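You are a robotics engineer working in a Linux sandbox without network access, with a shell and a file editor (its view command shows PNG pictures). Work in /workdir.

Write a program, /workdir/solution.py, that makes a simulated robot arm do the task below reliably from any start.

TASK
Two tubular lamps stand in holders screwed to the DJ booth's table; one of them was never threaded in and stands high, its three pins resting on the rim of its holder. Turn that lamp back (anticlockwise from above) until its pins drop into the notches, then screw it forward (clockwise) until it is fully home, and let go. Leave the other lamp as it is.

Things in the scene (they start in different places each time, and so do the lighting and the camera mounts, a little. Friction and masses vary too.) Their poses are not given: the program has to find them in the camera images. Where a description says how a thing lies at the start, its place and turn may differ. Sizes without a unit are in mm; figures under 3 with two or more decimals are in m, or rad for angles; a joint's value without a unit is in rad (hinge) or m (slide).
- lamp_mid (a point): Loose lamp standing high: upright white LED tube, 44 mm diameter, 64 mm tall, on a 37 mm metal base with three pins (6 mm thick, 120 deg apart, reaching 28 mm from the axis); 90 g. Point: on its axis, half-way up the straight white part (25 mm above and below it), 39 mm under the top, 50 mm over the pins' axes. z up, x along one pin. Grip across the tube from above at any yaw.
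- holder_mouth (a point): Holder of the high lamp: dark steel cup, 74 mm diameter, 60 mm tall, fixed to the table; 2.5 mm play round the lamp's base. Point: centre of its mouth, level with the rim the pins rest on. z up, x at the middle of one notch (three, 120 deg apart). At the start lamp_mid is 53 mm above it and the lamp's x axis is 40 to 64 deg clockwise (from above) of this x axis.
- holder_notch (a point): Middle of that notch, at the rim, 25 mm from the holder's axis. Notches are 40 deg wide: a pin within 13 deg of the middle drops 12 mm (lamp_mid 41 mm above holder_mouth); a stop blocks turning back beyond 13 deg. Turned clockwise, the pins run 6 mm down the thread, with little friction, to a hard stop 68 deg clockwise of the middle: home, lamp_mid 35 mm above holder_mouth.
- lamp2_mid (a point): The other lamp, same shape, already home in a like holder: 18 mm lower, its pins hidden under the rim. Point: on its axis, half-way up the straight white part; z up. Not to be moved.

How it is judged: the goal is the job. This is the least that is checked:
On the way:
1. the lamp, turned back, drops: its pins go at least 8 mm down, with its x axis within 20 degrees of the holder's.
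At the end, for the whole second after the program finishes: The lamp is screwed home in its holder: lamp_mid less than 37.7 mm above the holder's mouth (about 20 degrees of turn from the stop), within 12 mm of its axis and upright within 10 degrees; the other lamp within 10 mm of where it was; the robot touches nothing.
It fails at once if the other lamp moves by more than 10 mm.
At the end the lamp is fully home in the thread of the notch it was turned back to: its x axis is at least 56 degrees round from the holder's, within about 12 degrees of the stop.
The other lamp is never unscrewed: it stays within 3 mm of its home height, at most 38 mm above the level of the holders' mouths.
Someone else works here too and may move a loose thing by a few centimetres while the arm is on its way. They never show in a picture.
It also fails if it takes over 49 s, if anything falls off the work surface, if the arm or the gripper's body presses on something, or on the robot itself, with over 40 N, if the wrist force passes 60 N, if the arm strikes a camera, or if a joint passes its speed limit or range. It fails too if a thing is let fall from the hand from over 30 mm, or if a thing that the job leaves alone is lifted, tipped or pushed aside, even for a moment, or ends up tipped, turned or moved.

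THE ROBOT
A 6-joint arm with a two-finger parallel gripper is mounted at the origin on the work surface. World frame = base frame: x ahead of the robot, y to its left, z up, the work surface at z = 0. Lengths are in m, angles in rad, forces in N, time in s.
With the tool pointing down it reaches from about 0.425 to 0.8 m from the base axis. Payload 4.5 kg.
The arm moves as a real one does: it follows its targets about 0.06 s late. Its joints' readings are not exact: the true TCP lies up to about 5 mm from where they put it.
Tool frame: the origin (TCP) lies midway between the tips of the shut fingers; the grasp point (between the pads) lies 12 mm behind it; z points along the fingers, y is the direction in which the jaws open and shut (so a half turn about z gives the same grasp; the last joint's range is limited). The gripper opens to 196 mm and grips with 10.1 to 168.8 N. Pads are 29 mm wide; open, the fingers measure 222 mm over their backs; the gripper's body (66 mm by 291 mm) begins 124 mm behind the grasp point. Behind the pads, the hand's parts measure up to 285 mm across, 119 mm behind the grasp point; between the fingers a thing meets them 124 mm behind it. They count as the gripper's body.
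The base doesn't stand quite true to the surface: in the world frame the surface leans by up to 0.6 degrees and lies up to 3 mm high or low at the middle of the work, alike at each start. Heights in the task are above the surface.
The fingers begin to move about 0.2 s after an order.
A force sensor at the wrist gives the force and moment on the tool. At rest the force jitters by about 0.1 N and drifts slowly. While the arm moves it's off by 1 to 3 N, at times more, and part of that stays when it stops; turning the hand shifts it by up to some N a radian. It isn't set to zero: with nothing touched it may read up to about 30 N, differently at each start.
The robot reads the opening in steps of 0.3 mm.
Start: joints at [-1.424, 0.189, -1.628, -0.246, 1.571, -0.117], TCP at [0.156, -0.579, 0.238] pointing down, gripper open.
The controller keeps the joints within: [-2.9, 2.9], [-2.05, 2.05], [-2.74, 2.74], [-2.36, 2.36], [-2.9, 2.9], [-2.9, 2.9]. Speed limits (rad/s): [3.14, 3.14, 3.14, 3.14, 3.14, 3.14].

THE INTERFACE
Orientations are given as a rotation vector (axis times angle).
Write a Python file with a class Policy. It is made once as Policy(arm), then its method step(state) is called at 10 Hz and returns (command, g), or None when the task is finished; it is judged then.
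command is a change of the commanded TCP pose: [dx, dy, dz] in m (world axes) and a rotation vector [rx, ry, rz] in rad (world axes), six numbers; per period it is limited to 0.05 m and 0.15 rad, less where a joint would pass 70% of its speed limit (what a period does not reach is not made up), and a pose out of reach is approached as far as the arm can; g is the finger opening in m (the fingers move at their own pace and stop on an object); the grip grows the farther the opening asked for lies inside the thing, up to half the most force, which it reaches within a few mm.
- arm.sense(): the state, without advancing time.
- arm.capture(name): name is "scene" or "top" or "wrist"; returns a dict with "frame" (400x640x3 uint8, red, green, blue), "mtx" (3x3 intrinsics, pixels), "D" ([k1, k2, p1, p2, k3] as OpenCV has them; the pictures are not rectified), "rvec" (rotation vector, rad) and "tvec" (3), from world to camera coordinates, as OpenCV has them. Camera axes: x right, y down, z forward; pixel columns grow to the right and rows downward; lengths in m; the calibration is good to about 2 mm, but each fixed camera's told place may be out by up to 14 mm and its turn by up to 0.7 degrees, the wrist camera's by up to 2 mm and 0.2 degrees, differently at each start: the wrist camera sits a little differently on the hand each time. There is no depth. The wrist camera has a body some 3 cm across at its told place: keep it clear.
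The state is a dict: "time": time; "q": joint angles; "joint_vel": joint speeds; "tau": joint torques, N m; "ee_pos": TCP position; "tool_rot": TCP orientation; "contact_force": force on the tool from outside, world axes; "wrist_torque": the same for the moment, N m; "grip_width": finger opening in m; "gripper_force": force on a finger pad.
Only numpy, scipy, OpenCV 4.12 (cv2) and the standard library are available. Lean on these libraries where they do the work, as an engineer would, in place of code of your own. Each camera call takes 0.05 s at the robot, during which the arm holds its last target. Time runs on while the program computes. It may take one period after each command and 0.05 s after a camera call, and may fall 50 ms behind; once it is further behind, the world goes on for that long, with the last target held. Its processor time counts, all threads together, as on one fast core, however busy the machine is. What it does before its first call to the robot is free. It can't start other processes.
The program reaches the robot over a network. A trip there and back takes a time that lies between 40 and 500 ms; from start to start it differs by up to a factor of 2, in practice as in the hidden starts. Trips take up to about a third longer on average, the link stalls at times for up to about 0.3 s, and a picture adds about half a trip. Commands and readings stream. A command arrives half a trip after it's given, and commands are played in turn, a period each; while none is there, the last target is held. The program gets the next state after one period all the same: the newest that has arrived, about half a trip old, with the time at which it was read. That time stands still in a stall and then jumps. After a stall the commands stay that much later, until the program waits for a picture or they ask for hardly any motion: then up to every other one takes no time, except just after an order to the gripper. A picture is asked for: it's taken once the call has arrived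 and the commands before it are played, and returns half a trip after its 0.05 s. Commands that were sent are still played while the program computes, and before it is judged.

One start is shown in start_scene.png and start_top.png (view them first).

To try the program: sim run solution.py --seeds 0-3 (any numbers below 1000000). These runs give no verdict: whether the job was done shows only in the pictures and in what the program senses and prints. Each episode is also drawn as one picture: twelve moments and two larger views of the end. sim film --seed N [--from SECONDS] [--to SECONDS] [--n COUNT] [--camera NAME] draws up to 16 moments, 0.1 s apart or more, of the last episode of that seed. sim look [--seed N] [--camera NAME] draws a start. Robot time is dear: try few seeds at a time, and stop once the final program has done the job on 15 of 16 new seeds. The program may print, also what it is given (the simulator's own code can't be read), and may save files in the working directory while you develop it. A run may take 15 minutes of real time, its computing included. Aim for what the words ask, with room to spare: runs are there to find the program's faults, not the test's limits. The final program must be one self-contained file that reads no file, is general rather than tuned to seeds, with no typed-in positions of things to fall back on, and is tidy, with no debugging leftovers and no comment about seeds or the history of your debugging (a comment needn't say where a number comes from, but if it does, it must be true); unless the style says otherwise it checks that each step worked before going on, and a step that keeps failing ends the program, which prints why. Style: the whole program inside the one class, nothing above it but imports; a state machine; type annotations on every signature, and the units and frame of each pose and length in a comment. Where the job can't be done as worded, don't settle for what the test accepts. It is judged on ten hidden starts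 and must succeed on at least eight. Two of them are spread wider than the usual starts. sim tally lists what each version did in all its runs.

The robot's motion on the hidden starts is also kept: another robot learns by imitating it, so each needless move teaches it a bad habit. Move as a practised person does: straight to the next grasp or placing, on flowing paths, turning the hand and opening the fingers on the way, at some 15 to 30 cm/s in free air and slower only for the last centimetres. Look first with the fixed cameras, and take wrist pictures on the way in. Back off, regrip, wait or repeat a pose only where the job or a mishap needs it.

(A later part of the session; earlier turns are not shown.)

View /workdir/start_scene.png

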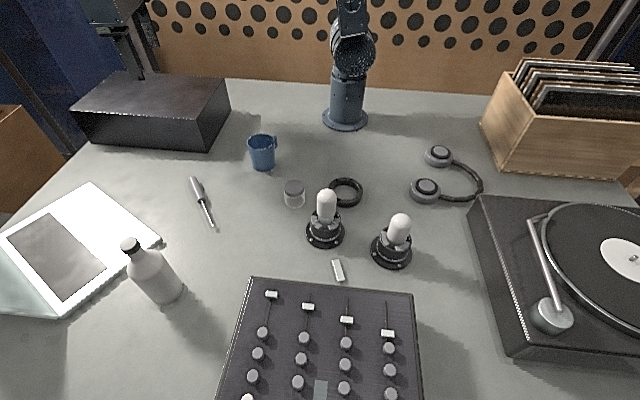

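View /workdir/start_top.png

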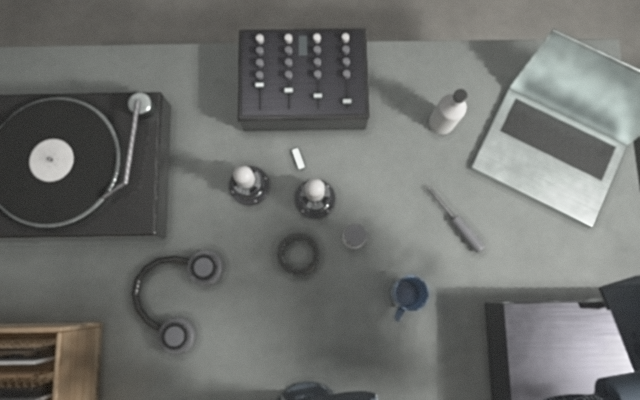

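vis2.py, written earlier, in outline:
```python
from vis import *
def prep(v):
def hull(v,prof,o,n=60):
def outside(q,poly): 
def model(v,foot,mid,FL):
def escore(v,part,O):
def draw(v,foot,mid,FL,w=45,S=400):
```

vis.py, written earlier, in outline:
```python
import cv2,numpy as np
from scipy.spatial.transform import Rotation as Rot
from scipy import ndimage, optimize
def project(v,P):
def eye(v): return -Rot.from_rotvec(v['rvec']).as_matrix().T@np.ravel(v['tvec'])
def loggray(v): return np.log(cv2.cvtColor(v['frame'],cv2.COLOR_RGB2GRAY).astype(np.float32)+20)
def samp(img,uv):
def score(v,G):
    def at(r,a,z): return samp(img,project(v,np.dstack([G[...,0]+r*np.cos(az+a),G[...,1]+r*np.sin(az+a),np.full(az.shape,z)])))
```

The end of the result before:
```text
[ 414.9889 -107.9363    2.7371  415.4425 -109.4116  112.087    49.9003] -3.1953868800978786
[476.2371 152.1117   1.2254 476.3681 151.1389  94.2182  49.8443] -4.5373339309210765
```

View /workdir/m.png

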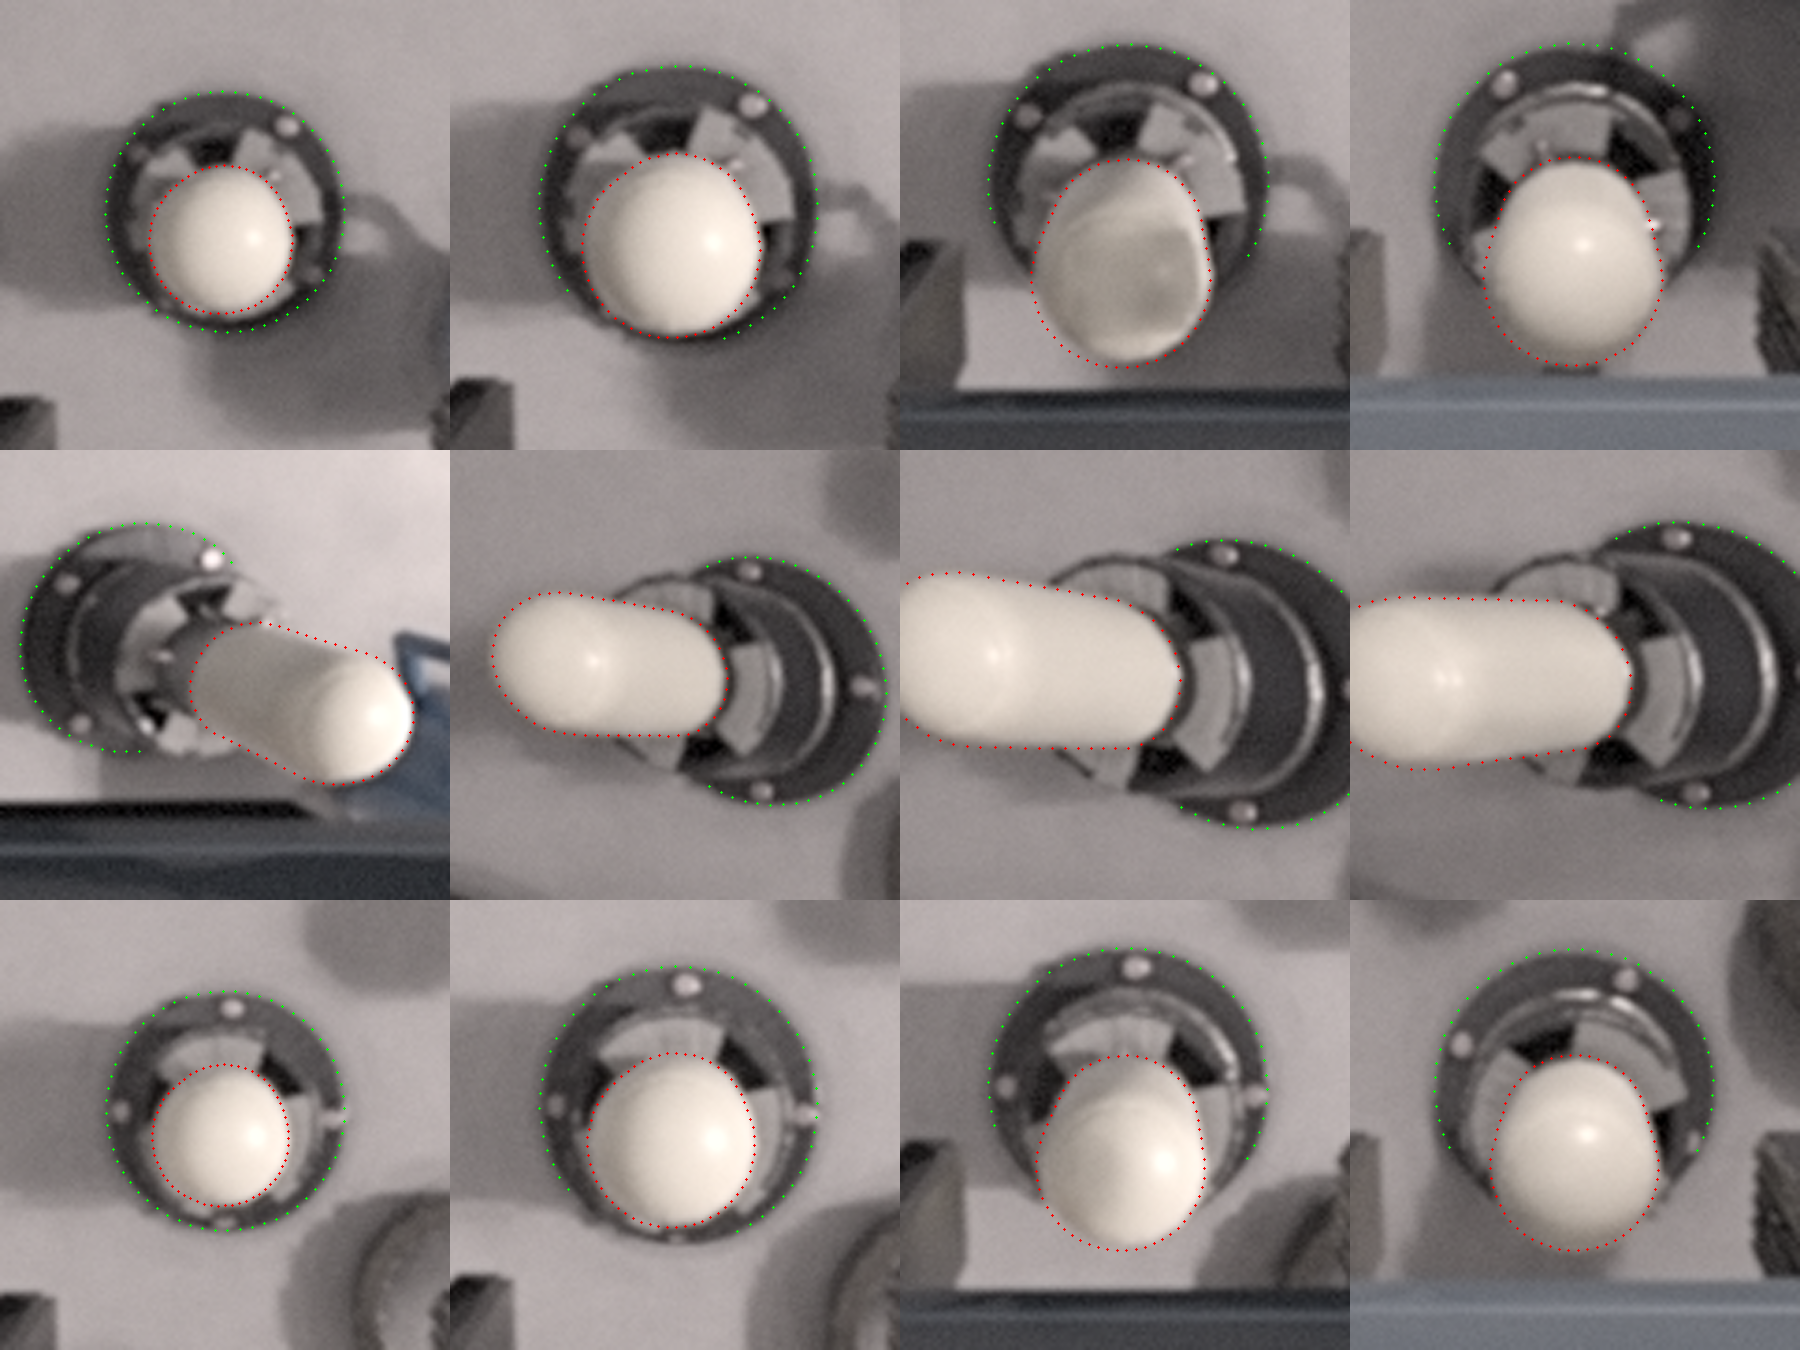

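```bash
cd /workdir; cat > vis3.py <<'E'
from vis2 import *
FL=np.array([[0.05,0],[0.05,0.004]])
def prep(v):
    g=cv2.GaussianBlur(cv2.cvtColor(v['frame'],cv2.COLOR_RGB2GRAY).astype(np.float32),(0,0),0.7)
    v['grad']=np.dstack([cv2.Sobel(g,cv2.CV_32F,1,0),cv2.Sobel(g,cv2.CV_32F,0,1)])/8/cv2.blur(g+20,(15,15))[...,None]
def cands(views,n=6):
    xs=np.arange(0.25,0.85,0.005); ys=np.arange(-0.55,0.55,0.005)
    G=np.dstack(np.meshgrid(xs,ys,indexing='ij'))
    S=[score(v,G) for v in views]
    T=np.minimum(*[ndimage.maximum_filter(s,9) for s in S])+0.01*sum(S)
    res=[]
    for k in range(n):
        i=np.unravel_index(T.argmax(),T.shape); dist=np.linalg.norm(G-G[i],axis=-1)
        res.append((T[i],[G[np.unravel_index(np.where(dist<0.04,s,-9).argmax(),s.shape)] for s in S]))
        T[dist<0.08]=-9
    return res
def fit(v,xy,span=0.02,step=0.002):
    foot=np.r_[xy,0]; T,F=model(v,foot,foot+[0,0,0.104],FL)
    a=np.arange(-span,span+1e-9,step); G=np.array(np.meshgrid(a,a,0)).reshape(3,-1).T+foot
    sf=escore(v,F,G); out=[]
    for h in (0.095,0.113):
        s=sf+escore(v,T,G+[0,0,h]); out.append((s.max(),G[s.argmax()],h))
    _,p,h=max(out,key=lambda o:o[0])
    f=lambda x:-(escore(v,F,np.array([[x[0],x[1],0]]))+escore(v,T,x[None]))[0]
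    x0=p+[0,0,h]
    r=optimize.minimize(f,x0,method='Nelder-Mead',options=dict(initial_simplex=np.vstack([x0,x0+0.002*np.eye(3)]),xatol=2e-4,fatol=1))
    x=r.x
    return x,escore(v,F,np.array([[x[0],x[1],0]]))[0],escore(v,T,x[None])[0],out[1][0]-out[0][0]
if __name__=='__main__':
    import pickle,glob,time
    np.set_printoptions(precision=3,suppress=True)
    ims=[]
    for f in sorted(glob.glob('data/p*.pkl')):
        d=pickle.load(open(f,'rb')); V=[d['scene'],d['top']]; [prep(v) for v in V]; t=time.time()
        R=[[fit(v,p) for v,p in zip(V,c[1])] for c in cands(V)]
        R.sort(key=lambda r:-sum(x[1]+x[2] for x in r)); print(round(time.time()-t,2))
        for r in R[:3]: print('   ',*[f'{x[0]*1000} F{x[1]:.2f} T{x[2]:.2f} d{x[3]:+.2f} |' for x in r], round(sum(x[1]+x[2] for x in r),2))
        for r in R[:2]: ims.append(draw(V[0],r[0][0]*[1,1,0],r[0][0],FL,40,220))
    cv2.imwrite('m.png',np.vstack([np.hstack(ims[i:i+6]) for i in range(0,36,6)]))
E
python3 vis3.py
```

View /workdir/m.png

```text
0.42
    [530.877 152.711  95.729] F0.40 T0.30 d-0.18 | [512.588 173.964  91.912] F0.24 T0.32 d-0.03 | 1.26
    [ 601.43  -229.494  112.156] F0.37 T0.16 d+0.05 | [ 579.334 -210.834  114.203] F0.26 T0.27 d+0.05 | 1.06
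    [429.577  46.476 104.323] F0.41 T0.11 d+0.01 | [415.383  67.875  18.953] F0.24 T0.16 d-0.02 | 0.92
0.37
    [ 555.991 -112.609   98.062] F0.38 T0.28 d-0.12 | [ 575.933 -108.899   95.25 ] F0.31 T0.30 d-0.04 | 1.27
    [454.771 115.32  113.869] F0.36 T0.22 d+0.09 | [478.082 116.185 110.102] F0.27 T0.30 d+0.01 | 1.15
    [371.824   4.058 117.32 ] F0.38 T0.08 d+0.02 | [391.571  17.264  94.896] F0.14 T0.25 d-0.01 | 0.85
0.38
    [483.125 153.112  94.41 ] F0.48 T0.34 d-0.17 | [481.067 142.946  95.662] F0.29 T0.34 d-0.03 | 1.45
    [ 422.576 -106.835  109.652] F0.52 T0.29 d+0.06 | [ 420.222 -119.231  115.007] F0.30 T0.33 d+0.01 | 1.44
    [729.324 387.944 101.232] F0.17 T0.21 d-0.02 | [749.652 382.493 103.508] F0.13 T0.24 d+0.01 | 0.74
0.35
    [ 553.305 -108.023   94.145] F0.43 T0.27 d-0.15 | [ 569.074 -116.143   93.905] F0.31 T0.30 d-0.04 | 1.31
    [610.811 217.456 110.656] F0.41 T0.28 d+0.10 | [628.575 213.713 113.784] F0.26 T0.31 d+0.06 | 1.26
    [363.992  19.526 108.441] F0.42 T0.09 d+0.00 | [375.32   24.925 114.2  ] F0.14 T0.22 d+0.00 | 0.88
0.38
    [455.653 253.459 112.283] F0.42 T0.32 d+0.11 | [463.452 250.826 104.534] F0.32 T0.32 d+0.00 | 1.38
    [ 525.584 -144.273   97.954] F0.39 T0.22 d-0.09 | [ 524.106 -140.057   94.511] F0.30 T0.28 d-0.03 | 1.19
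    [346.049  24.58  109.922] F0.40 T0.10 d+0.05 | [353.909  31.832 112.269] F0.24 T0.19 d+0.00 | 0.93
0.36
    [545.801 196.502  95.784] F0.48 T0.43 d-0.24 | [546.94  197.802  90.525] F0.31 T0.38 d-0.06 | 1.6
    [ 584.333 -198.304  114.033] F0.37 T0.33 d+0.14 | [ 578.996 -194.257  106.232] F0.33 T0.36 d+0.02 | 1.4
    [391.024  13.228 114.97 ] F0.44 T0.09 d+0.05 | [394.5    19.966 104.141] F0.27 T0.23 d+0.00 | 1.03
0.37
    [521.746 189.281  95.212] F0.42 T0.30 d-0.17 | [528.658 180.116  92.887] F0.31 T0.28 d-0.04 | 1.31
    [ 485.178 -149.108  112.356] F0.42 T0.29 d+0.15 | [ 494.809 -156.952  108.836] F0.33 T0.25 d+0.01 | 1.29
    [381.518  36.034 113.195] F0.39 T0.08 d+0.04 | [392.198  29.609  61.389] F0.23 T0.18 d-0.02 | 0.88
0.35
    [590.85  209.287 111.662] F0.42 T0.31 d+0.09 | [584.489 202.672 114.169] F0.24 T0.30 d+0.06 | 1.27
    [ 555.423 -154.132   96.28 ] F0.39 T0.32 d-0.13 | [ 547.791 -158.154  101.235] F0.26 T0.28 d-0.01 | 1.26
    [377.342  26.548 115.055] F0.37 T0.07 d+0.03 | [360.834  27.278  91.427] F0.14 T0.20 d-0.00 | 0.78
0.39
    [484.723 -50.675 111.762] F0.48 T0.35 d+0.12 | [506.409 -50.297 106.288] F0.29 T0.36 d+0.01 | 1.49
    [587.425 142.224  96.313] F0.42 T0.28 d-0.15 | [611.368 142.039  92.089] F0.27 T0.30 d-0.04 | 1.28
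    [321.296  11.366 104.961] F0.44 T0.10 d-0.01 | [345.586  14.244 -62.067] F0.23 T0.15 d-0.00 | 0.92
0.36
    [ 584.362 -197.349   95.048] F0.38 T0.26 d-0.18 | [ 573.074 -204.086   98.834] F0.33 T0.30 d-0.02 | 1.26
    [556.291 242.438 110.441] F0.42 T0.27 d+0.10 | [542.333 239.659 112.652] F0.28 T0.29 d+0.04 | 1.26
    [375.47   -6.686 105.237] F0.38 T0.08 d-0.02 | [361.789  -9.733  95.45 ] F0.25 T0.14 d-0.00 | 0.84
0.35
    [ 471.891 -149.075   95.606] F0.47 T0.34 d-0.21 | [ 462.581 -140.167   95.817] F0.31 T0.32 d-0.01 | 1.44
    [387.108 223.505 111.299] F0.45 T0.32 d+0.10 | [379.065 232.576 107.304] F0.31 T0.34 d+0.01 | 1.42
    [340.453 -27.467 109.806] F0.45 T0.10 d+0.03 | [334.531 -17.089  94.017] F0.27 T0.16 d-0.00 | 0.99
0.35
    [ 517.24  -190.096   97.775] F0.38 T0.30 d-0.15 | [ 513.72  -197.691   96.01 ] F0.29 T0.29 d-0.02 | 1.25
    [601.994 118.729 113.818] F0.32 T0.26 d+0.10 | [598.503 108.874 113.657] F0.22 T0.27 d+0.03 | 1.06
    [393.922  17.689 116.438] F0.35 T0.08 d+0.05 | [392.201  13.811 113.76 ] F0.21 T0.17 d+0.00 | 0.81
0.36
    [517.739 213.939  94.395] F0.48 T0.34 d-0.17 | [512.536 224.646  89.76 ] F0.30 T0.31 d-0.05 | 1.43
    [467.607 -67.668 110.1  ] F0.41 T0.12 d+0.04 | [460.773 -61.036 104.648] F0.29 T0.36 d+0.00 | 1.18
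    [380.601  54.515 111.432] F0.40 T0.07 d+0.04 | [374.686  63.919 113.873] F0.29 T0.21 d+0.01 | 0.96
0.35
    [ 466.044 -158.105  112.727] F0.42 T0.36 d+0.14 | [ 482.995 -153.116  113.029] F0.22 T0.32 d+0.01 | 1.32
    [563.191 148.217  95.543] F0.42 T0.26 d-0.16 | [581.558 154.786  95.887] F0.26 T0.28 d-0.04 | 1.23
    [330.757  19.221 104.567] F0.47 T0.10 d-0.00 | [349.909  25.956 115.795] F0.25 T0.15 d+0.00 | 0.97
0.36
    [572.125 141.859 110.086] F0.45 T0.25 d+0.07 | [572.914 149.202 111.915] F0.28 T0.33 d+0.03 | 1.3
    [ 561.177 -217.32    95.814] F0.32 T0.28 d-0.20 | [ 560.852 -214.198  102.926] F0.23 T0.31 d-0.00 | 1.15
    [379.277  25.128 110.958] F0.43 T0.09 d+0.04 | [382.596  32.257 -55.115] F0.18 T0.11 d-0.01 | 0.82
0.37
    [580.711 148.409  96.423] F0.34 T0.26 d-0.14 | [582.463 155.448  87.732] F0.32 T0.34 d-0.05 | 1.26
    [ 518.757 -255.594   92.948] F0.18 T0.23 d-0.12 | [ 535.097 -241.229  113.534] F0.32 T0.28 d+0.03 | 1.01
    [358.873  46.467 109.289] F0.35 T0.08 d+0.02 | [361.422  53.073  -7.469] F0.28 T0.16 d-0.00 | 0.87
0.35
    [578.481   4.89  112.725] F0.48 T0.36 d+0.17 | [556.733  13.373 114.788] F0.28 T0.24 d+0.02 | 1.37
    [ 549.076 -165.628   95.796] F0.50 T0.30 d-0.18 | [ 526.059 -156.079   97.023] F0.29 T0.25 d-0.02 | 1.34
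    [727.879 403.346  92.043] F0.15 T0.24 d-0.04 | [737.666 404.641  92.33 ] F0.13 T0.25 d-0.01 | 0.77
0.36
    [527.363 180.177  92.329] F0.47 T0.31 d-0.17 | [509.489 162.607  91.415] F0.34 T0.36 d-0.04 | 1.48
    [ 567.492 -122.684  109.709] F0.43 T0.23 d+0.10 | [ 548.932 -145.697  102.491] F0.34 T0.35 d-0.01 | 1.34
    [370.205  50.998 104.892] F0.49 T0.10 d-0.04 | [351.017  32.468  57.082] F0.32 T0.16 d-0.00 | 1.07
```

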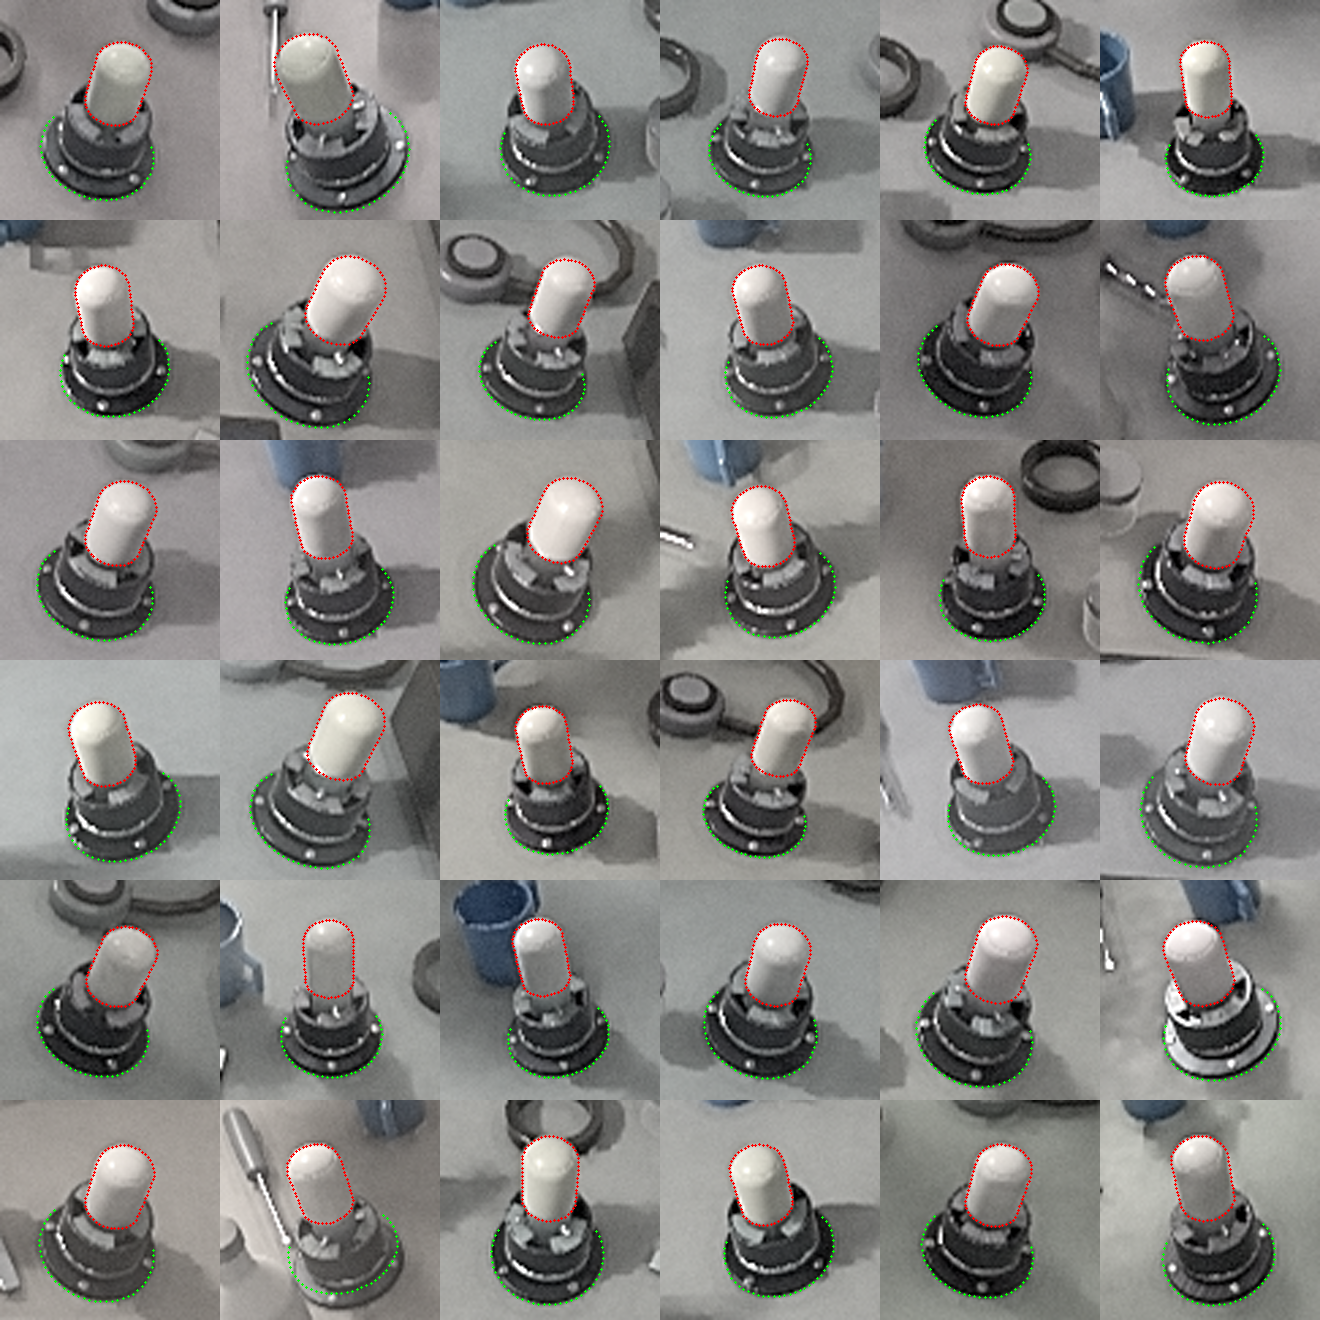

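```bash
cd /workdir; cat > b.py <<'E'
from vis3 import *
import pickle,glob
fs=sorted(glob.glob('data/p*.pkl'))
# cap tops picked by eye from the montages (crop offsets added)
for i,a,b in ((2,(974-900+90,139+100),(1249-900+110,42+60)),(3,(1401-1350+90,143+100),(1699-1350+110,43+60)),(5,(528-450+90,362-240+100),(781-450+110,321-260+60))):
    d=pickle.load(open(fs[i],'rb'))
    r=optimize.least_squares(lambda p:np.r_[project(d['scene'],p)-a,project(d['top'],p)-b],[0.6,-0.3,0.1]); print(r.x,r.fun)
E
python3 b.py
(sed '/^if __name__/,$d' vis.py; sed '/^if __name__/,$d;/^from vis/d' vis2.py; sed '/^if __name__/,$d;/^from vis/d' vis3.py; sed -n '/^import pickle,time/,/def run/p' ex1.py; cat <<'E'
        V=[s.arm.capture(c) for c in('scene','top')]; s.pics+=V; [prep(v) for v in V]
        R=[[fit(v,p) for v,p in zip(V,c[1])] for c in cands(V,3)]
        R.sort(key=lambda r:-sum(x[1]+x[2] for x in r)); r=max(R[:2],key=lambda r:r[0][3]); l=(r[0][0]+r[1][0])[:2]/2
        s.p=s.st['ee_pos'].copy(); R=Rot.from_rotvec(s.st['tool_rot']).as_matrix(); s.yaw=np.arctan2(R[1,0],R[0,0])
        s.g=0.075; yaw=np.arctan2(l[1],l[0]); e=np.array([np.cos(yaw),np.sin(yaw)])
        yield from s.go([*(l-0.025*e),0.2],yaw,3); yield from s.pic(0); yield from s.pic(3)
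        for v in s.pics[-2:]:
            prep(v); r=fit(v,l,0.03,0.0015); print(r)
        l=r[0][:2]
        yield from s.go([*l,0.17],yaw,0.5); yield from s.go([*l,0.106],yaw,1.0); yield from s.pic(3)
        f0=s.st['contact_force'].copy(); m0=s.st['wrist_torque'].copy(); y0=s.yaw; z0=s.p[2]
        def show(tag):
            st=s.st; R=Rot.from_rotvec(st['tool_rot']).as_matrix()
            print(tag,f"{st['time']:.2f} g{s.g*1e3:.1f} w{st['grip_width']*1e3:.1f} gf{st['gripper_force']:.1f} zc{(s.p[2]-z0)*1e3:.2f} z{(st['ee_pos'][2]-z0)*1e3:.2f} yc{np.degrees(s.yaw-y0):.1f} y{np.degrees(np.arctan2(R[1,0],R[0,0])-y0):.1f}",np.round(st['contact_force']-f0,1),np.round(st['wrist_torque']-m0,2))
        def mv(dz,dy,tag):
            f=s.st['contact_force']-f0; n=np.linalg.norm(f[:2]); d=np.r_[f[:2]/max(n,1e-6)*min(max(n-2,0)*3e-5,3e-4),dz]
            s.p+=d; s.yaw+=np.radians(dy); show(tag); return np.r_[d,0,0,np.radians(dy)],s.g
        fz=lambda:s.st['contact_force'][2]-f0[2]
        for g,n in((0.044,8),(0.0435,4),(0.043,4),(0.042,4),(0.043,4)):
            s.g=g
            for i in range(n): yield mv(0,0,'grip')
        for i in range(20):
            if fz()>5: break
            yield mv(-0.0001,0,'press')
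        for i in range(5): yield mv(0,0,'hold')
        for i in range(40):
            if i>8 and fz()<1.0: break
            yield mv(np.clip((fz()-5)*1e-5,-2e-4,2e-4),2,'back')
        for i in range(3): yield mv(0,2,'more')
        for i in range(30):
            if fz()>4: break
            yield mv(-0.001 if i<10 else -0.0003,0,'down')
        yield from s.pic(0)
        for i in range(45):
            if abs(s.st['wrist_torque'][2]-m0[2])>0.25: break
            yield mv(np.clip((fz()-3)*2e-5,-3e-4,3e-4)-0.00015,-2,'fwd')
        for i in range(4): yield mv(0,0,'hold')
        s.g=0.075
        for i in range(6): yield mv(0,0,'open')
        yield from s.go([*s.p[:2],0.2],s.yaw,1.0); yield from s.pic(0)
        v=s.arm.capture('scene'); s.pics.append(v); prep(v); print(fit(v,l,0.03))
E
) > ex2.py; sim run ex2.py --seeds 3
```

```text
[ 0.68913813 -0.30501912  0.18283191] [-4.64959781  0.0544044  -5.6052159   2.6611627 ]
[ 0.71197232 -0.32598326  0.1948109 ] [-4.26215877 -0.05259859 -5.34536992  3.01812211]
[ 0.64643743 -0.30102111  0.18311197] [ 1.13750139  0.05104272  1.29680642 -0.60169478]
seed 3: ran (21.08 s, 0.17 s of it while the program computed)
  peaks (forces smoothed over 0.04 s; joint_speed as a share of its limit): {'wrist_N': 9.5, 'joint_speed': 0.23}
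  printed:
    (array([ 0.41476752, -0.10860022,  0.10689822]), np.float64(0.3094336511752151), np.float64(0.31088713386603256), np.float64(0.01909606920641571))
    (array([ 0.41478532, -0.10854264,  0.10648872]), np.float64(0.30128826813683646), np.float64(0.3097800897951222), np.float64(0.015963388393078426))
    grip 5.87 g44.0 w75.1 gf0.0 zc0.00 z0.34 yc0.0 y-0.0 [0. 0. 0.] [0. 0. 0.]
    grip 6.12 g44.0 w75.1 gf0.0 zc0.00 z0.34 yc0.0 y-0.0 [-0.1 -0.  -0. ] [0.01 0.   0.  ]
    grip 6.22 g44.0 w75.1 gf0.0 zc0.00 z0.34 yc0.0 y-0.0 [-0.1 -0.  -0. ] [0. 0. 0.]
    grip 6.33 g44.0 w72.4 gf0.0 zc0.00 z0.34 yc0.0 y-0.0 [-0.1  0.   0. ] [-0. -0.  0.]
    grip 6.42 g44.0 w54.4 gf0.0 zc0.00 z0.34 yc0.0 y-0.0 [-0.1 -0.1 -0. ] [-0.01 -0.    0.  ]
    grip 6.53 g44.0 w45.2 gf0.1 zc0.00 z0.34 yc0.0 y0.0 [-0.1  0.3  0.2] [ 0.09 -0.03  0.01]
    grip 6.62 g44.0 w44.1 gf0.1 zc0.00 z0.34 yc0.0 y0.0 [-0.1  0.4  0.1] [ 0.08 -0.02  0.01]
    grip 6.72 g44.0 w44.1 gf0.2 zc0.00 z0.34 yc0.0 y0.0 [0.1 0.4 0.2] [ 0.08 -0.02  0.01]
    grip 6.83 g43.5 w44.1 gf0.4 zc0.00 z0.34 yc0.0 y0.0 [-0.1  0.4  0.2] [ 0.09 -0.02  0.  ]
    grip 6.92 g43.5 w44.1 gf0.4 zc0.00 z0.34 yc0.0 y0.0 [0.  0.4 0.2] [ 0.09 -0.02  0.  ]
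    grip 7.02 g43.5 w44.1 gf0.4 zc0.00 z0.34 yc0.0 y0.0 [-0.   0.4  0.3] [ 0.09 -0.02  0.  ]
    grip 7.12 g43.5 w43.8 gf5.7 zc0.00 z0.34 yc0.0 y0.0 [-0.1  0.2  0.1] [ 0.05 -0.01  0.01]
    grip 7.22 g43.0 w43.8 gf10.7 zc0.00 z0.34 yc0.0 y0.0 [0.  0.3 0.3] [ 0.04 -0.    0.01]
    grip 7.32 g43.0 w43.8 gf10.8 zc0.00 z0.34 yc0.0 y0.0 [-0.1  0.3  0.2] [ 0.03 -0.01  0.  ]
    grip 7.42 g43.0 w43.8 gf10.8 zc0.00 z0.34 yc0.0 y0.0 [-0.1  0.2  0.3] [ 0.03 -0.01  0.  ]
    grip 7.53 g43.0 w43.5 gf20.2 zc0.00 z0.34 yc0.0 y0.0 [-0.   0.1  0.2] [ 0.02 -0.   -0.  ]
    grip 7.62 g42.0 w43.5 gf24.2 zc0.00 z0.34 yc0.0 y0.0 [-0.   0.   0.1] [ 0.01 -0.    0.01]
    grip 7.72 g42.0 w43.5 gf24.2 zc0.00 z0.34 yc0.0 y0.0 [-0.1  0.1  0.2] [ 0.   -0.    0.01]
    grip 7.83 g42.0 w43.5 gf24.2 zc0.00 z0.34 yc0.0 y0.0 [-0.1  0.1  0.3] [ 0.01 -0.01  0.  ]
    grip 7.92 g42.0 w43.5 gf24.2 zc0.00 z0.34 yc0.0 y0.0 [-0.1 -0.1  0.2] [ 0.01 -0.01  0.  ]
    grip 8.02 g43.0 w43.2 gf52.6 zc0.00 z0.34 yc0.0 y0.0 [-0.1 -0.1  0.3] [-0.07  0.01  0.  ]
    grip 8.12 g43.0 w43.2 gf53.4 zc0.00 z0.34 yc0.0 y0.0 [-0.  -0.2  0.2] [-0.06  0.02  0.  ]
    grip 8.22 g43.0 w43.2 gf53.4 zc0.00 z0.34 yc0.0 y0.0 [-0.1 -0.1  0.2] [-0.07  0.02  0.  ]
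    grip 8.32 g43.0 w43.2 gf53.4 zc0.00 z0.34 yc0.0 y0.0 [-0.2 -0.1  0.1] [-0.06  0.01  0.  ]
    press 8.43 g43.0 w43.5 gf24.8 zc-0.10 z0.34 yc0.0 y0.0 [-0.   0.   0.3] [ 0. -0. -0.]
    press 8.53 g43.0 w43.5 gf24.2 zc-0.20 z0.34 yc0.0 y0.0 [0.  0.1 0.2] [ 0.01 -0.    0.  ]
    press 8.62 g43.0 w43.5 gf24.2 zc-0.30 z0.34 yc0.0 y0.0 [-0.2  0.2  0.1] [ 0.01 -0.   -0.  ]
    press 8.72 g43.0 w43.5 gf24.2 zc-0.40 z0.34 yc0.0 y0.0 [-0.1  0.2  0. ] [0.02 0.01 0.01]
    press 8.82 g43.0 w43.5 gf24.2 zc-0.50 z0.39 yc0.0 y0.0 [-0.3  0.1 -1.2] [0.01 0.01 0.  ]
    press 8.92 g43.0 w43.5 gf24.2 zc-0.60 z0.35 yc0.0 y0.0 [-0.4  0.2 -0.2] [0.05 0.06 0.  ]
    press 9.03 g43.0 w43.5 gf24.2 zc-0.70 z0.30 yc0.0 y0.0 [-0.6  0.4  1.3] [0.09 0.16 0.  ]
    press 9.12 g43.0 w43.5 gf24.2 zc-0.80 z0.27 yc0.0 y0.0 [-0.9  0.5  2.9] [ 0.14  0.25 -0.  ]
    press 9.22 g43.0 w43.5 gf24.2 zc-0.90 z0.23 yc0.0 y0.0 [-1.3  0.9  4.7] [0.2  0.35 0.  ]
    hold 9.32 g43.0 w43.5 gf24.2 zc-0.90 z0.20 yc0.0 y0.0 [-1.9  1.   6.2] [0.25 0.44 0.  ]
    hold 9.43 g43.0 w43.5 gf24.2 zc-0.90 z0.19 yc0.0 y0.0 [-2.1  1.   6.8] [0.25 0.49 0.01]
    hold 9.53 g43.0 w43.5 gf24.2 zc-0.90 z0.19 yc0.0 y0.0 [-2.   0.8  7. ] [ 0.23  0.48 -0.01]
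    hold 9.62 g43.0 w43.5 gf24.2 zc-0.90 z0.19 yc0.0 y0.0 [-1.9  1.1  7. ] [0.24 0.49 0.  ]
    hold 9.72 g43.0 w43.5 gf24.2 zc-0.90 z0.19 yc0.0 y0.0 [-2.   1.   7.1] [0.24 0.49 0.01]
    back 9.82 g43.0 w43.5 gf24.2 zc-0.88 z0.19 yc2.0 y0.0 [-2.   1.   7.1] [0.24 0.48 0.  ]
    back 9.93 g43.0 w43.5 gf24.2 zc-0.86 z0.18 yc4.0 y0.0 [-1.9  1.   7.1] [ 0.24  0.49 -0.  ]
    back 10.03 g43.0 w43.5 gf24.2 zc-0.85 z0.19 yc6.0 y0.4 [-1.2  0.6  6.2] [ 0.03  0.23 -0.06]
    back 10.12 g43.0 w43.5 gf24.2 zc-0.84 z0.20 yc8.0 y2.3 [-0.8  0.3  5.6] [-0.03  0.08 -0.04]
    back 10.22 g43.0 w43.5 gf24.2 zc-0.83 z0.20 yc10.0 y4.3 [-0.4 -0.3  5.7] [-0.03  0.06 -0.04]
    back 10.32 g43.0 w43.5 gf24.2 zc-0.83 z0.21 yc12.0 y6.3 [-0.9 -0.4  5.5] [-0.02  0.05 -0.04]
    back 10.43 g43.0 w43.5 gf24.2 zc-0.83 z0.21 yc14.0 y8.3 [-1.2 -0.3  5.3] [-0.02  0.03 -0.04]
    back 10.53 g43.0 w43.5 gf24.2 zc-0.82 z0.20 yc16.0 y10.3 [-0.7  0.1  5.6] [-0.02  0.02 -0.04]
    back 10.62 g43.0 w43.5 gf24.2 zc-0.82 z0.20 yc18.0 y12.3 [-0.5 -0.4  4.9] [-0.01  0.01 -0.05]
    back 10.72 g43.0 w43.5 gf24.2 zc-0.82 z0.20 yc20.0 y14.1 [-0.  -0.2  5.1] [-0.01 -0.   -0.04]
    back 10.82 g43.0 w43.5 gf24.2 zc-0.81 z0.20 yc22.0 y16.3 [-0.8  0.4  5.7] [-0.   -0.01 -0.04]
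    back 10.92 g43.0 w43.5 gf24.2 zc-0.81 z0.20 yc24.0 y18.1 [-0.6 -0.4  5.7] [ 0.   -0.01 -0.04]
    back 11.03 g43.0 w43.5 gf24.2 zc-0.80 z0.21 yc26.0 y20.3 [-0.4 -0.2  5.7] [ 0.   -0.04 -0.04]
    back 11.08 g43.0 w43.5 gf24.2 zc-0.80 z0.21 yc28.0 y21.4 [-0.1  0.3  5.1] [ 0.01 -0.04 -0.05]
    back 11.22 g43.0 w43.5 gf24.2 zc-0.79 z0.21 yc30.0 y24.3 [-0.5  0.   5.9] [ 0.01 -0.06 -0.05]
    back 11.32 g43.0 w43.5 gf24.2 zc-0.79 z0.21 yc32.0 y26.3 [-0.4 -0.1  5.2] [ 0.02 -0.06 -0.05]
    back 11.43 g43.0 w43.5 gf24.2 zc-0.78 z0.20 yc34.0 y28.3 [-0.2 -0.   5.4] [ 0.02 -0.07 -0.05]
    back 11.53 g43.0 w43.5 gf24.2 zc-0.78 z0.21 yc36.0 y30.3 [-0.3  0.1  5.5] [ 0.03 -0.08 -0.05]
    back 11.62 g43.0 w43.5 gf24.2 zc-0.78 z0.20 yc38.0 y32.3 [0.1 0.1 4.6] [ 0.01 -0.14 -0.05]
    back 11.72 g43.0 w43.5 gf24.2 zc-0.80 z0.19 yc40.0 y34.3 [-0.1 -0.1  3.2] [-0.02 -0.14 -0.03]
    back 11.82 g43.0 w43.5 gf24.2 zc-0.84 z0.08 yc42.0 y36.3 [-0.3 -0.3  1.3] [-0.03 -0.03 -0.02]
    more 11.93 g43.0 w43.5 gf24.2 zc-0.84 z-0.11 yc44.0 y38.3 [-0.1  0.3 -0.1] [ 0.04 -0.02 -0.  ]
    more 12.03 g43.0 w43.5 gf24.2 zc-0.84 z-0.36 yc46.0 y40.3 [-0.4 -0.2 -1.3] [ 0.01  0.   -0.02]
    more 12.12 g43.0 w43.5 gf24.2 zc-0.84 z-0.50 yc48.0 y42.3 [-0.2  0.1 -1.1] [ 0.    0.01 -0.01]
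    down 12.22 g43.0 w43.5 gf24.2 zc-1.84 z-0.51 yc48.0 y44.3 [-0.8 -0.2 -0.9] [ 0.01  0.02 -0.02]
    down 12.32 g43.0 w43.5 gf24.2 zc-2.84 z-0.51 yc48.0 y46.3 [-0.2 -0.1 -1.1] [-0.    0.01 -0.02]
    down 12.43 g43.0 w43.5 gf24.2 zc-3.84 z-0.85 yc48.0 y47.8 [-0.3 -0.3 -1. ] [ 0.01  0.01 -0.01]
    down 12.53 g43.0 w43.5 gf24.2 zc-4.84 z-1.95 yc48.0 y47.9 [-0.6 -0.1 -1.2] [ 0.    0.01 -0.01]
    down 12.62 g43.0 w43.5 gf24.2 zc-5.84 z-2.84 yc48.0 y48.0 [-0.4 -0.3 -1.4] [ 0.    0.   -0.01]
    down 12.72 g43.0 w43.5 gf24.2 zc-6.84 z-3.78 yc48.0 y48.0 [-0.3  0.  -1.3] [ 0.    0.01 -0.02]
    down 12.82 g43.0 w43.5 gf24.2 zc-7.84 z-4.73 yc48.0 y48.0 [-0.5 -0.1 -1.2] [ 0.    0.   -0.02]
    down 12.93 g43.0 w43.5 gf24.2 zc-8.84 z-5.70 yc48.0 y48.0 [-0.3 -0.  -1.6] [ 0.    0.01 -0.02]
    down 12.99 g43.0 w43.5 gf24.2 zc-9.84 z-6.35 yc48.0 y48.0 [-0.3  0.  -1.4] [ 0.    0.01 -0.02]
    down 13.12 g43.0 w43.5 gf24.2 zc-10.84 z-7.67 yc48.0 y48.0 [-0.6 -0.3 -1.1] [-0.    0.01 -0.02]
    down 13.22 g43.0 w43.5 gf24.2 zc-11.14 z-8.66 yc48.0 y48.0 [-0.5 -0.2 -1.1] [-0.    0.   -0.02]
    down 13.32 g43.0 w43.5 gf24.2 zc-11.44 z-9.66 yc48.0 y48.0 [-0.6 -0.  -1.1] [ 0.    0.01 -0.02]
    down 13.43 g43.0 w43.5 gf24.2 zc-11.74 z-10.53 yc48.0 y48.0 [-0.5 -0.1 -1.3] [-0.    0.01 -0.02]
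    down 13.53 g43.0 w43.5 gf24.2 zc-12.04 z-10.84 yc48.0 y48.0 [-0.2 -0.1 -1.4] [ 0.    0.01 -0.02]
    down 13.62 g43.0 w43.5 gf24.2 zc-12.34 z-11.10 yc48.0 y48.0 [-0.2 -0.2 -1.4] [ 0.01  0.01 -0.02]
    down 13.72 g43.0 w43.5 gf24.2 zc-12.64 z-11.39 yc48.0 y48.0 [-0.4  0.  -1.3] [ 0.    0.01 -0.02]
    down 13.82 g43.0 w43.5 gf24.2 zc-12.94 z-11.65 yc48.0 y48.0 [-0.7 -0.2  0.5] [ 0.06  0.12 -0.01]
    down 13.93 g43.0 w43.5 gf24.2 zc-13.24 z-11.71 yc48.0 y48.0 [-1.1  0.4  2.5] [ 0.15  0.24 -0.01]
    fwd 14.03 g43.0 w43.5 gf24.2 zc-13.33 z-11.78 yc46.0 y48.0 [-2.1  0.7  5.9] [ 0.3   0.45 -0.01]
    fwd 14.33 g43.0 w43.5 gf24.2 zc-13.35 z-11.84 yc44.0 y48.0 [-2.7  1.4  9.3] [0.45 0.68 0.02]
    fwd 14.43 g43.0 w43.5 gf24.2 zc-13.41 z-11.83 yc42.0 y46.5 [-1.   0.5  7.9] [0.15 0.29 0.03]
    fwd 14.53 g43.0 w43.5 gf24.2 zc-13.46 z-11.83 yc40.0 y44.6 [-1.4  0.3  7.8] [0.11 0.23 0.03]
    fwd 14.63 g43.0 w43.5 gf24.2 zc-13.51 z-11.84 yc38.0 y42.7 [-1.5 -0.   7.9] [0.13 0.24 0.04]
    fwd 14.73 g43.0 w43.5 gf24.2 zc-13.55 z-11.85 yc36.0 y40.7 [-1.4  0.4  8.5] [0.12 0.2  0.04]
    fwd 14.83 g43.0 w43.5 gf24.2 zc-13.59 z-11.86 yc34.0 y38.7 [-1.3 -0.3  8.4] [0.11 0.16 0.04]
    fwd 14.93 g43.0 w43.5 gf24.2 zc-13.63 z-11.87 yc32.0 y36.7 [-1.2 -0.1  8.4] [0.09 0.12 0.04]
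    fwd 15.03 g43.0 w43.5 gf24.2 zc-13.70 z-11.89 yc30.0 y34.7 [-0.8 -0.6  7.3] [-0.02  0.02  0.03]
    fwd 15.13 g43.0 w43.5 gf24.2 zc-13.77 z-11.97 yc28.0 y32.7 [ 0.3 -0.3  6.8] [-0.18 -0.17  0.02]
    fwd 15.23 g43.0 w43.5 gf24.2 zc-13.85 z-12.06 yc26.0 y30.7 [-0.3 -0.8  6.4] [-0.19 -0.17  0.01]
    fwd 15.33 g43.0 w43.5 gf24.2 zc-13.94 z-12.23 yc24.0 y28.7 [-0.3 -0.2  6.2] [-0.07  0.02 -0.02]
    fwd 15.43 g43.0 w43.5 gf24.2 zc-14.04 z-12.38 yc22.0 y26.7 [ 0.3 -0.3  5.7] [-0.04 -0.11 -0.01]
    fwd 15.53 g43.0 w43.5 gf24.2 zc-14.13 z-12.54 yc20.0 y24.7 [ 0.2 -0.3  5.6] [ 0.03 -0.   -0.02]
    fwd 15.63 g43.0 w43.5 gf24.2 zc-14.23 z-12.76 yc18.0 y22.7 [0.3 0.3 5.6] [ 0.06  0.04 -0.01]
    fwd 15.73 g43.0 w43.5 gf24.2 zc-14.35 z-12.97 yc16.0 y20.7 [ 0.3 -0.1  4.5] [ 0.06  0.04 -0.01]
    fwd 15.83 g43.0 w43.5 gf24.2 zc-14.49 z-13.18 yc14.0 y18.7 [-0.3  0.   3.6] [ 0.06  0.04 -0.02]
    fwd 15.93 g43.0 w43.5 gf24.2 zc-14.63 z-13.39 yc12.0 y16.7 [-0.2 -0.   3.6] [ 0.07  0.03 -0.01]
    fwd 16.03 g43.0 w43.5 gf24.2 zc-14.79 z-13.60 yc10.0 y14.7 [-0.7 -0.2  2.3] [ 0.07  0.04 -0.01]
    fwd 16.13 g43.0 w43.5 gf24.2 zc-14.96 z-13.82 yc8.0 y12.7 [-0.4 -0.   2.3] [ 0.07  0.03 -0.01]
    fwd 16.23 g43.0 w43.5 gf24.2 zc-15.11 z-14.03 yc6.0 y10.7 [ 0.3 -0.1  2.9] [ 0.06  0.03 -0.  ]
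    fwd 16.33 g43.0 w43.5 gf24.2 zc-15.29 z-14.25 yc4.0 y8.7 [ 0.1 -0.   1.7] [ 0.07  0.02 -0.01]
    fwd 16.43 g43.0 w43.5 gf24.2 zc-15.47 z-14.54 yc2.0 y6.7 [-0.8  0.4  1.2] [ 0.11  0.02 -0.01]
    fwd 16.53 g43.0 w43.5 gf24.2 zc-15.68 z-14.81 yc0.0 y4.7 [-0.4  0.2  0.3] [ 0.07  0.04 -0.  ]
    fwd 16.63 g43.0 w43.5 gf24.2 zc-15.88 z-15.03 yc-2.0 y2.7 [-0.8  0.1  0.6] [0.03 0.04 0.01]
    fwd 16.73 g43.0 w43.5 gf24.2 zc-16.08 z-15.24 yc-4.0 y0.7 [-0.2 -0.2  0.2] [ 0.03  0.04 -0.  ]
    fwd 16.83 g43.0 w43.5 gf24.2 zc-16.30 z-15.45 yc-6.0 y-1.3 [ 0.1  0.6 -0.2] [0.04 0.03 0.01]
    fwd 16.93 g43.0 w43.5 gf24.2 zc-16.50 z-15.64 yc-8.0 y-3.1 [-0.4  0.9  0.5] [0.04 0.03 0.  ]
    fwd 17.03 g43.0 w43.5 gf24.2 zc-16.69 z-15.86 yc-10.0 y-5.3 [-0.1  0.3  0.8] [0.04 0.03 0.  ]
    fwd 17.13 g43.0 w43.5 gf24.2 zc-16.90 z-16.07 yc-12.0 y-7.3 [-0.1  0.3  0.1] [0.03 0.03 0.01]
    fwd 17.23 g43.0 w43.5 gf24.2 zc-17.11 z-16.24 yc-14.0 y-9.3 [0.8 0.9 0.2] [ 0.36 -0.2   0.04]
    fwd 17.33 g43.0 w43.5 gf24.2 zc-17.31 z-16.35 yc-16.0 y-11.3 [1.2 1.9 0.1] [ 0.75 -0.45  0.16]
    hold 17.43 g43.0 w43.5 gf24.2 zc-17.31 z-16.67 yc-16.0 y-13.2 [0.8 4.3 0.8] [ 1.42 -0.45  0.49]
    hold 17.53 g43.0 w43.5 gf24.2 zc-17.31 z-16.76 yc-16.0 y-15.1 [0.4 4.1 2.1] [ 1.5  -0.27  1.15]
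    hold 17.63 g43.0 w43.5 gf24.2 zc-17.31 z-16.85 yc-16.0 y-15.8 [0.9 3.5 1.9] [ 1.32 -0.28  1.05]
    hold 17.73 g43.0 w43.5 gf24.2 zc-17.31 z-16.87 yc-16.0 y-15.9 [1.6 4.7 1.5] [ 1.62 -0.52  1.1 ]
    open 17.83 g75.0 w43.5 gf24.3 zc-17.31 z-16.88 yc-16.0 y-15.9 [1.8 4.9 1.6] [ 1.74 -0.59  1.11]
    open 17.93 g75.0 w43.5 gf24.3 zc-17.31 z-16.89 yc-16.0 y-15.9 [1.7 4.7 1.5] [ 1.68 -0.54  1.11]
    open 18.03 g75.0 w43.5 gf24.3 zc-17.31 z-16.89 yc-16.0 y-15.9 [1.8 4.6 1.8] [ 1.67 -0.59  1.12]
    open 18.13 g75.0 w45.2 gf0.0 zc-17.31 z-16.94 yc-16.0 y-16.0 [ 0.1 -0.4  0.2] [ 0.02 -0.02  0.02]
    open 18.23 g75.0 w62.3 gf0.0 zc-17.31 z-17.02 yc-16.0 y-16.1 [ 0.  -0.3 -0.1] [-0.   -0.    0.01]
    open 18.33 g75.0 w73.4 gf0.0 zc-17.31 z-17.02 yc-16.0 y-16.1 [ 0.1 -0.1  0.1] [0.   0.   0.01]
    (array([ 0.42250117, -0.10693217,  0.0938062 ]), np.float64(0.5144351489506549), np.float64(0.31665213324861113), np.float64(-0.19617290081545435))
seed 3 drawn, picture: /workdir/pics/film_20_3.png
1 run
```

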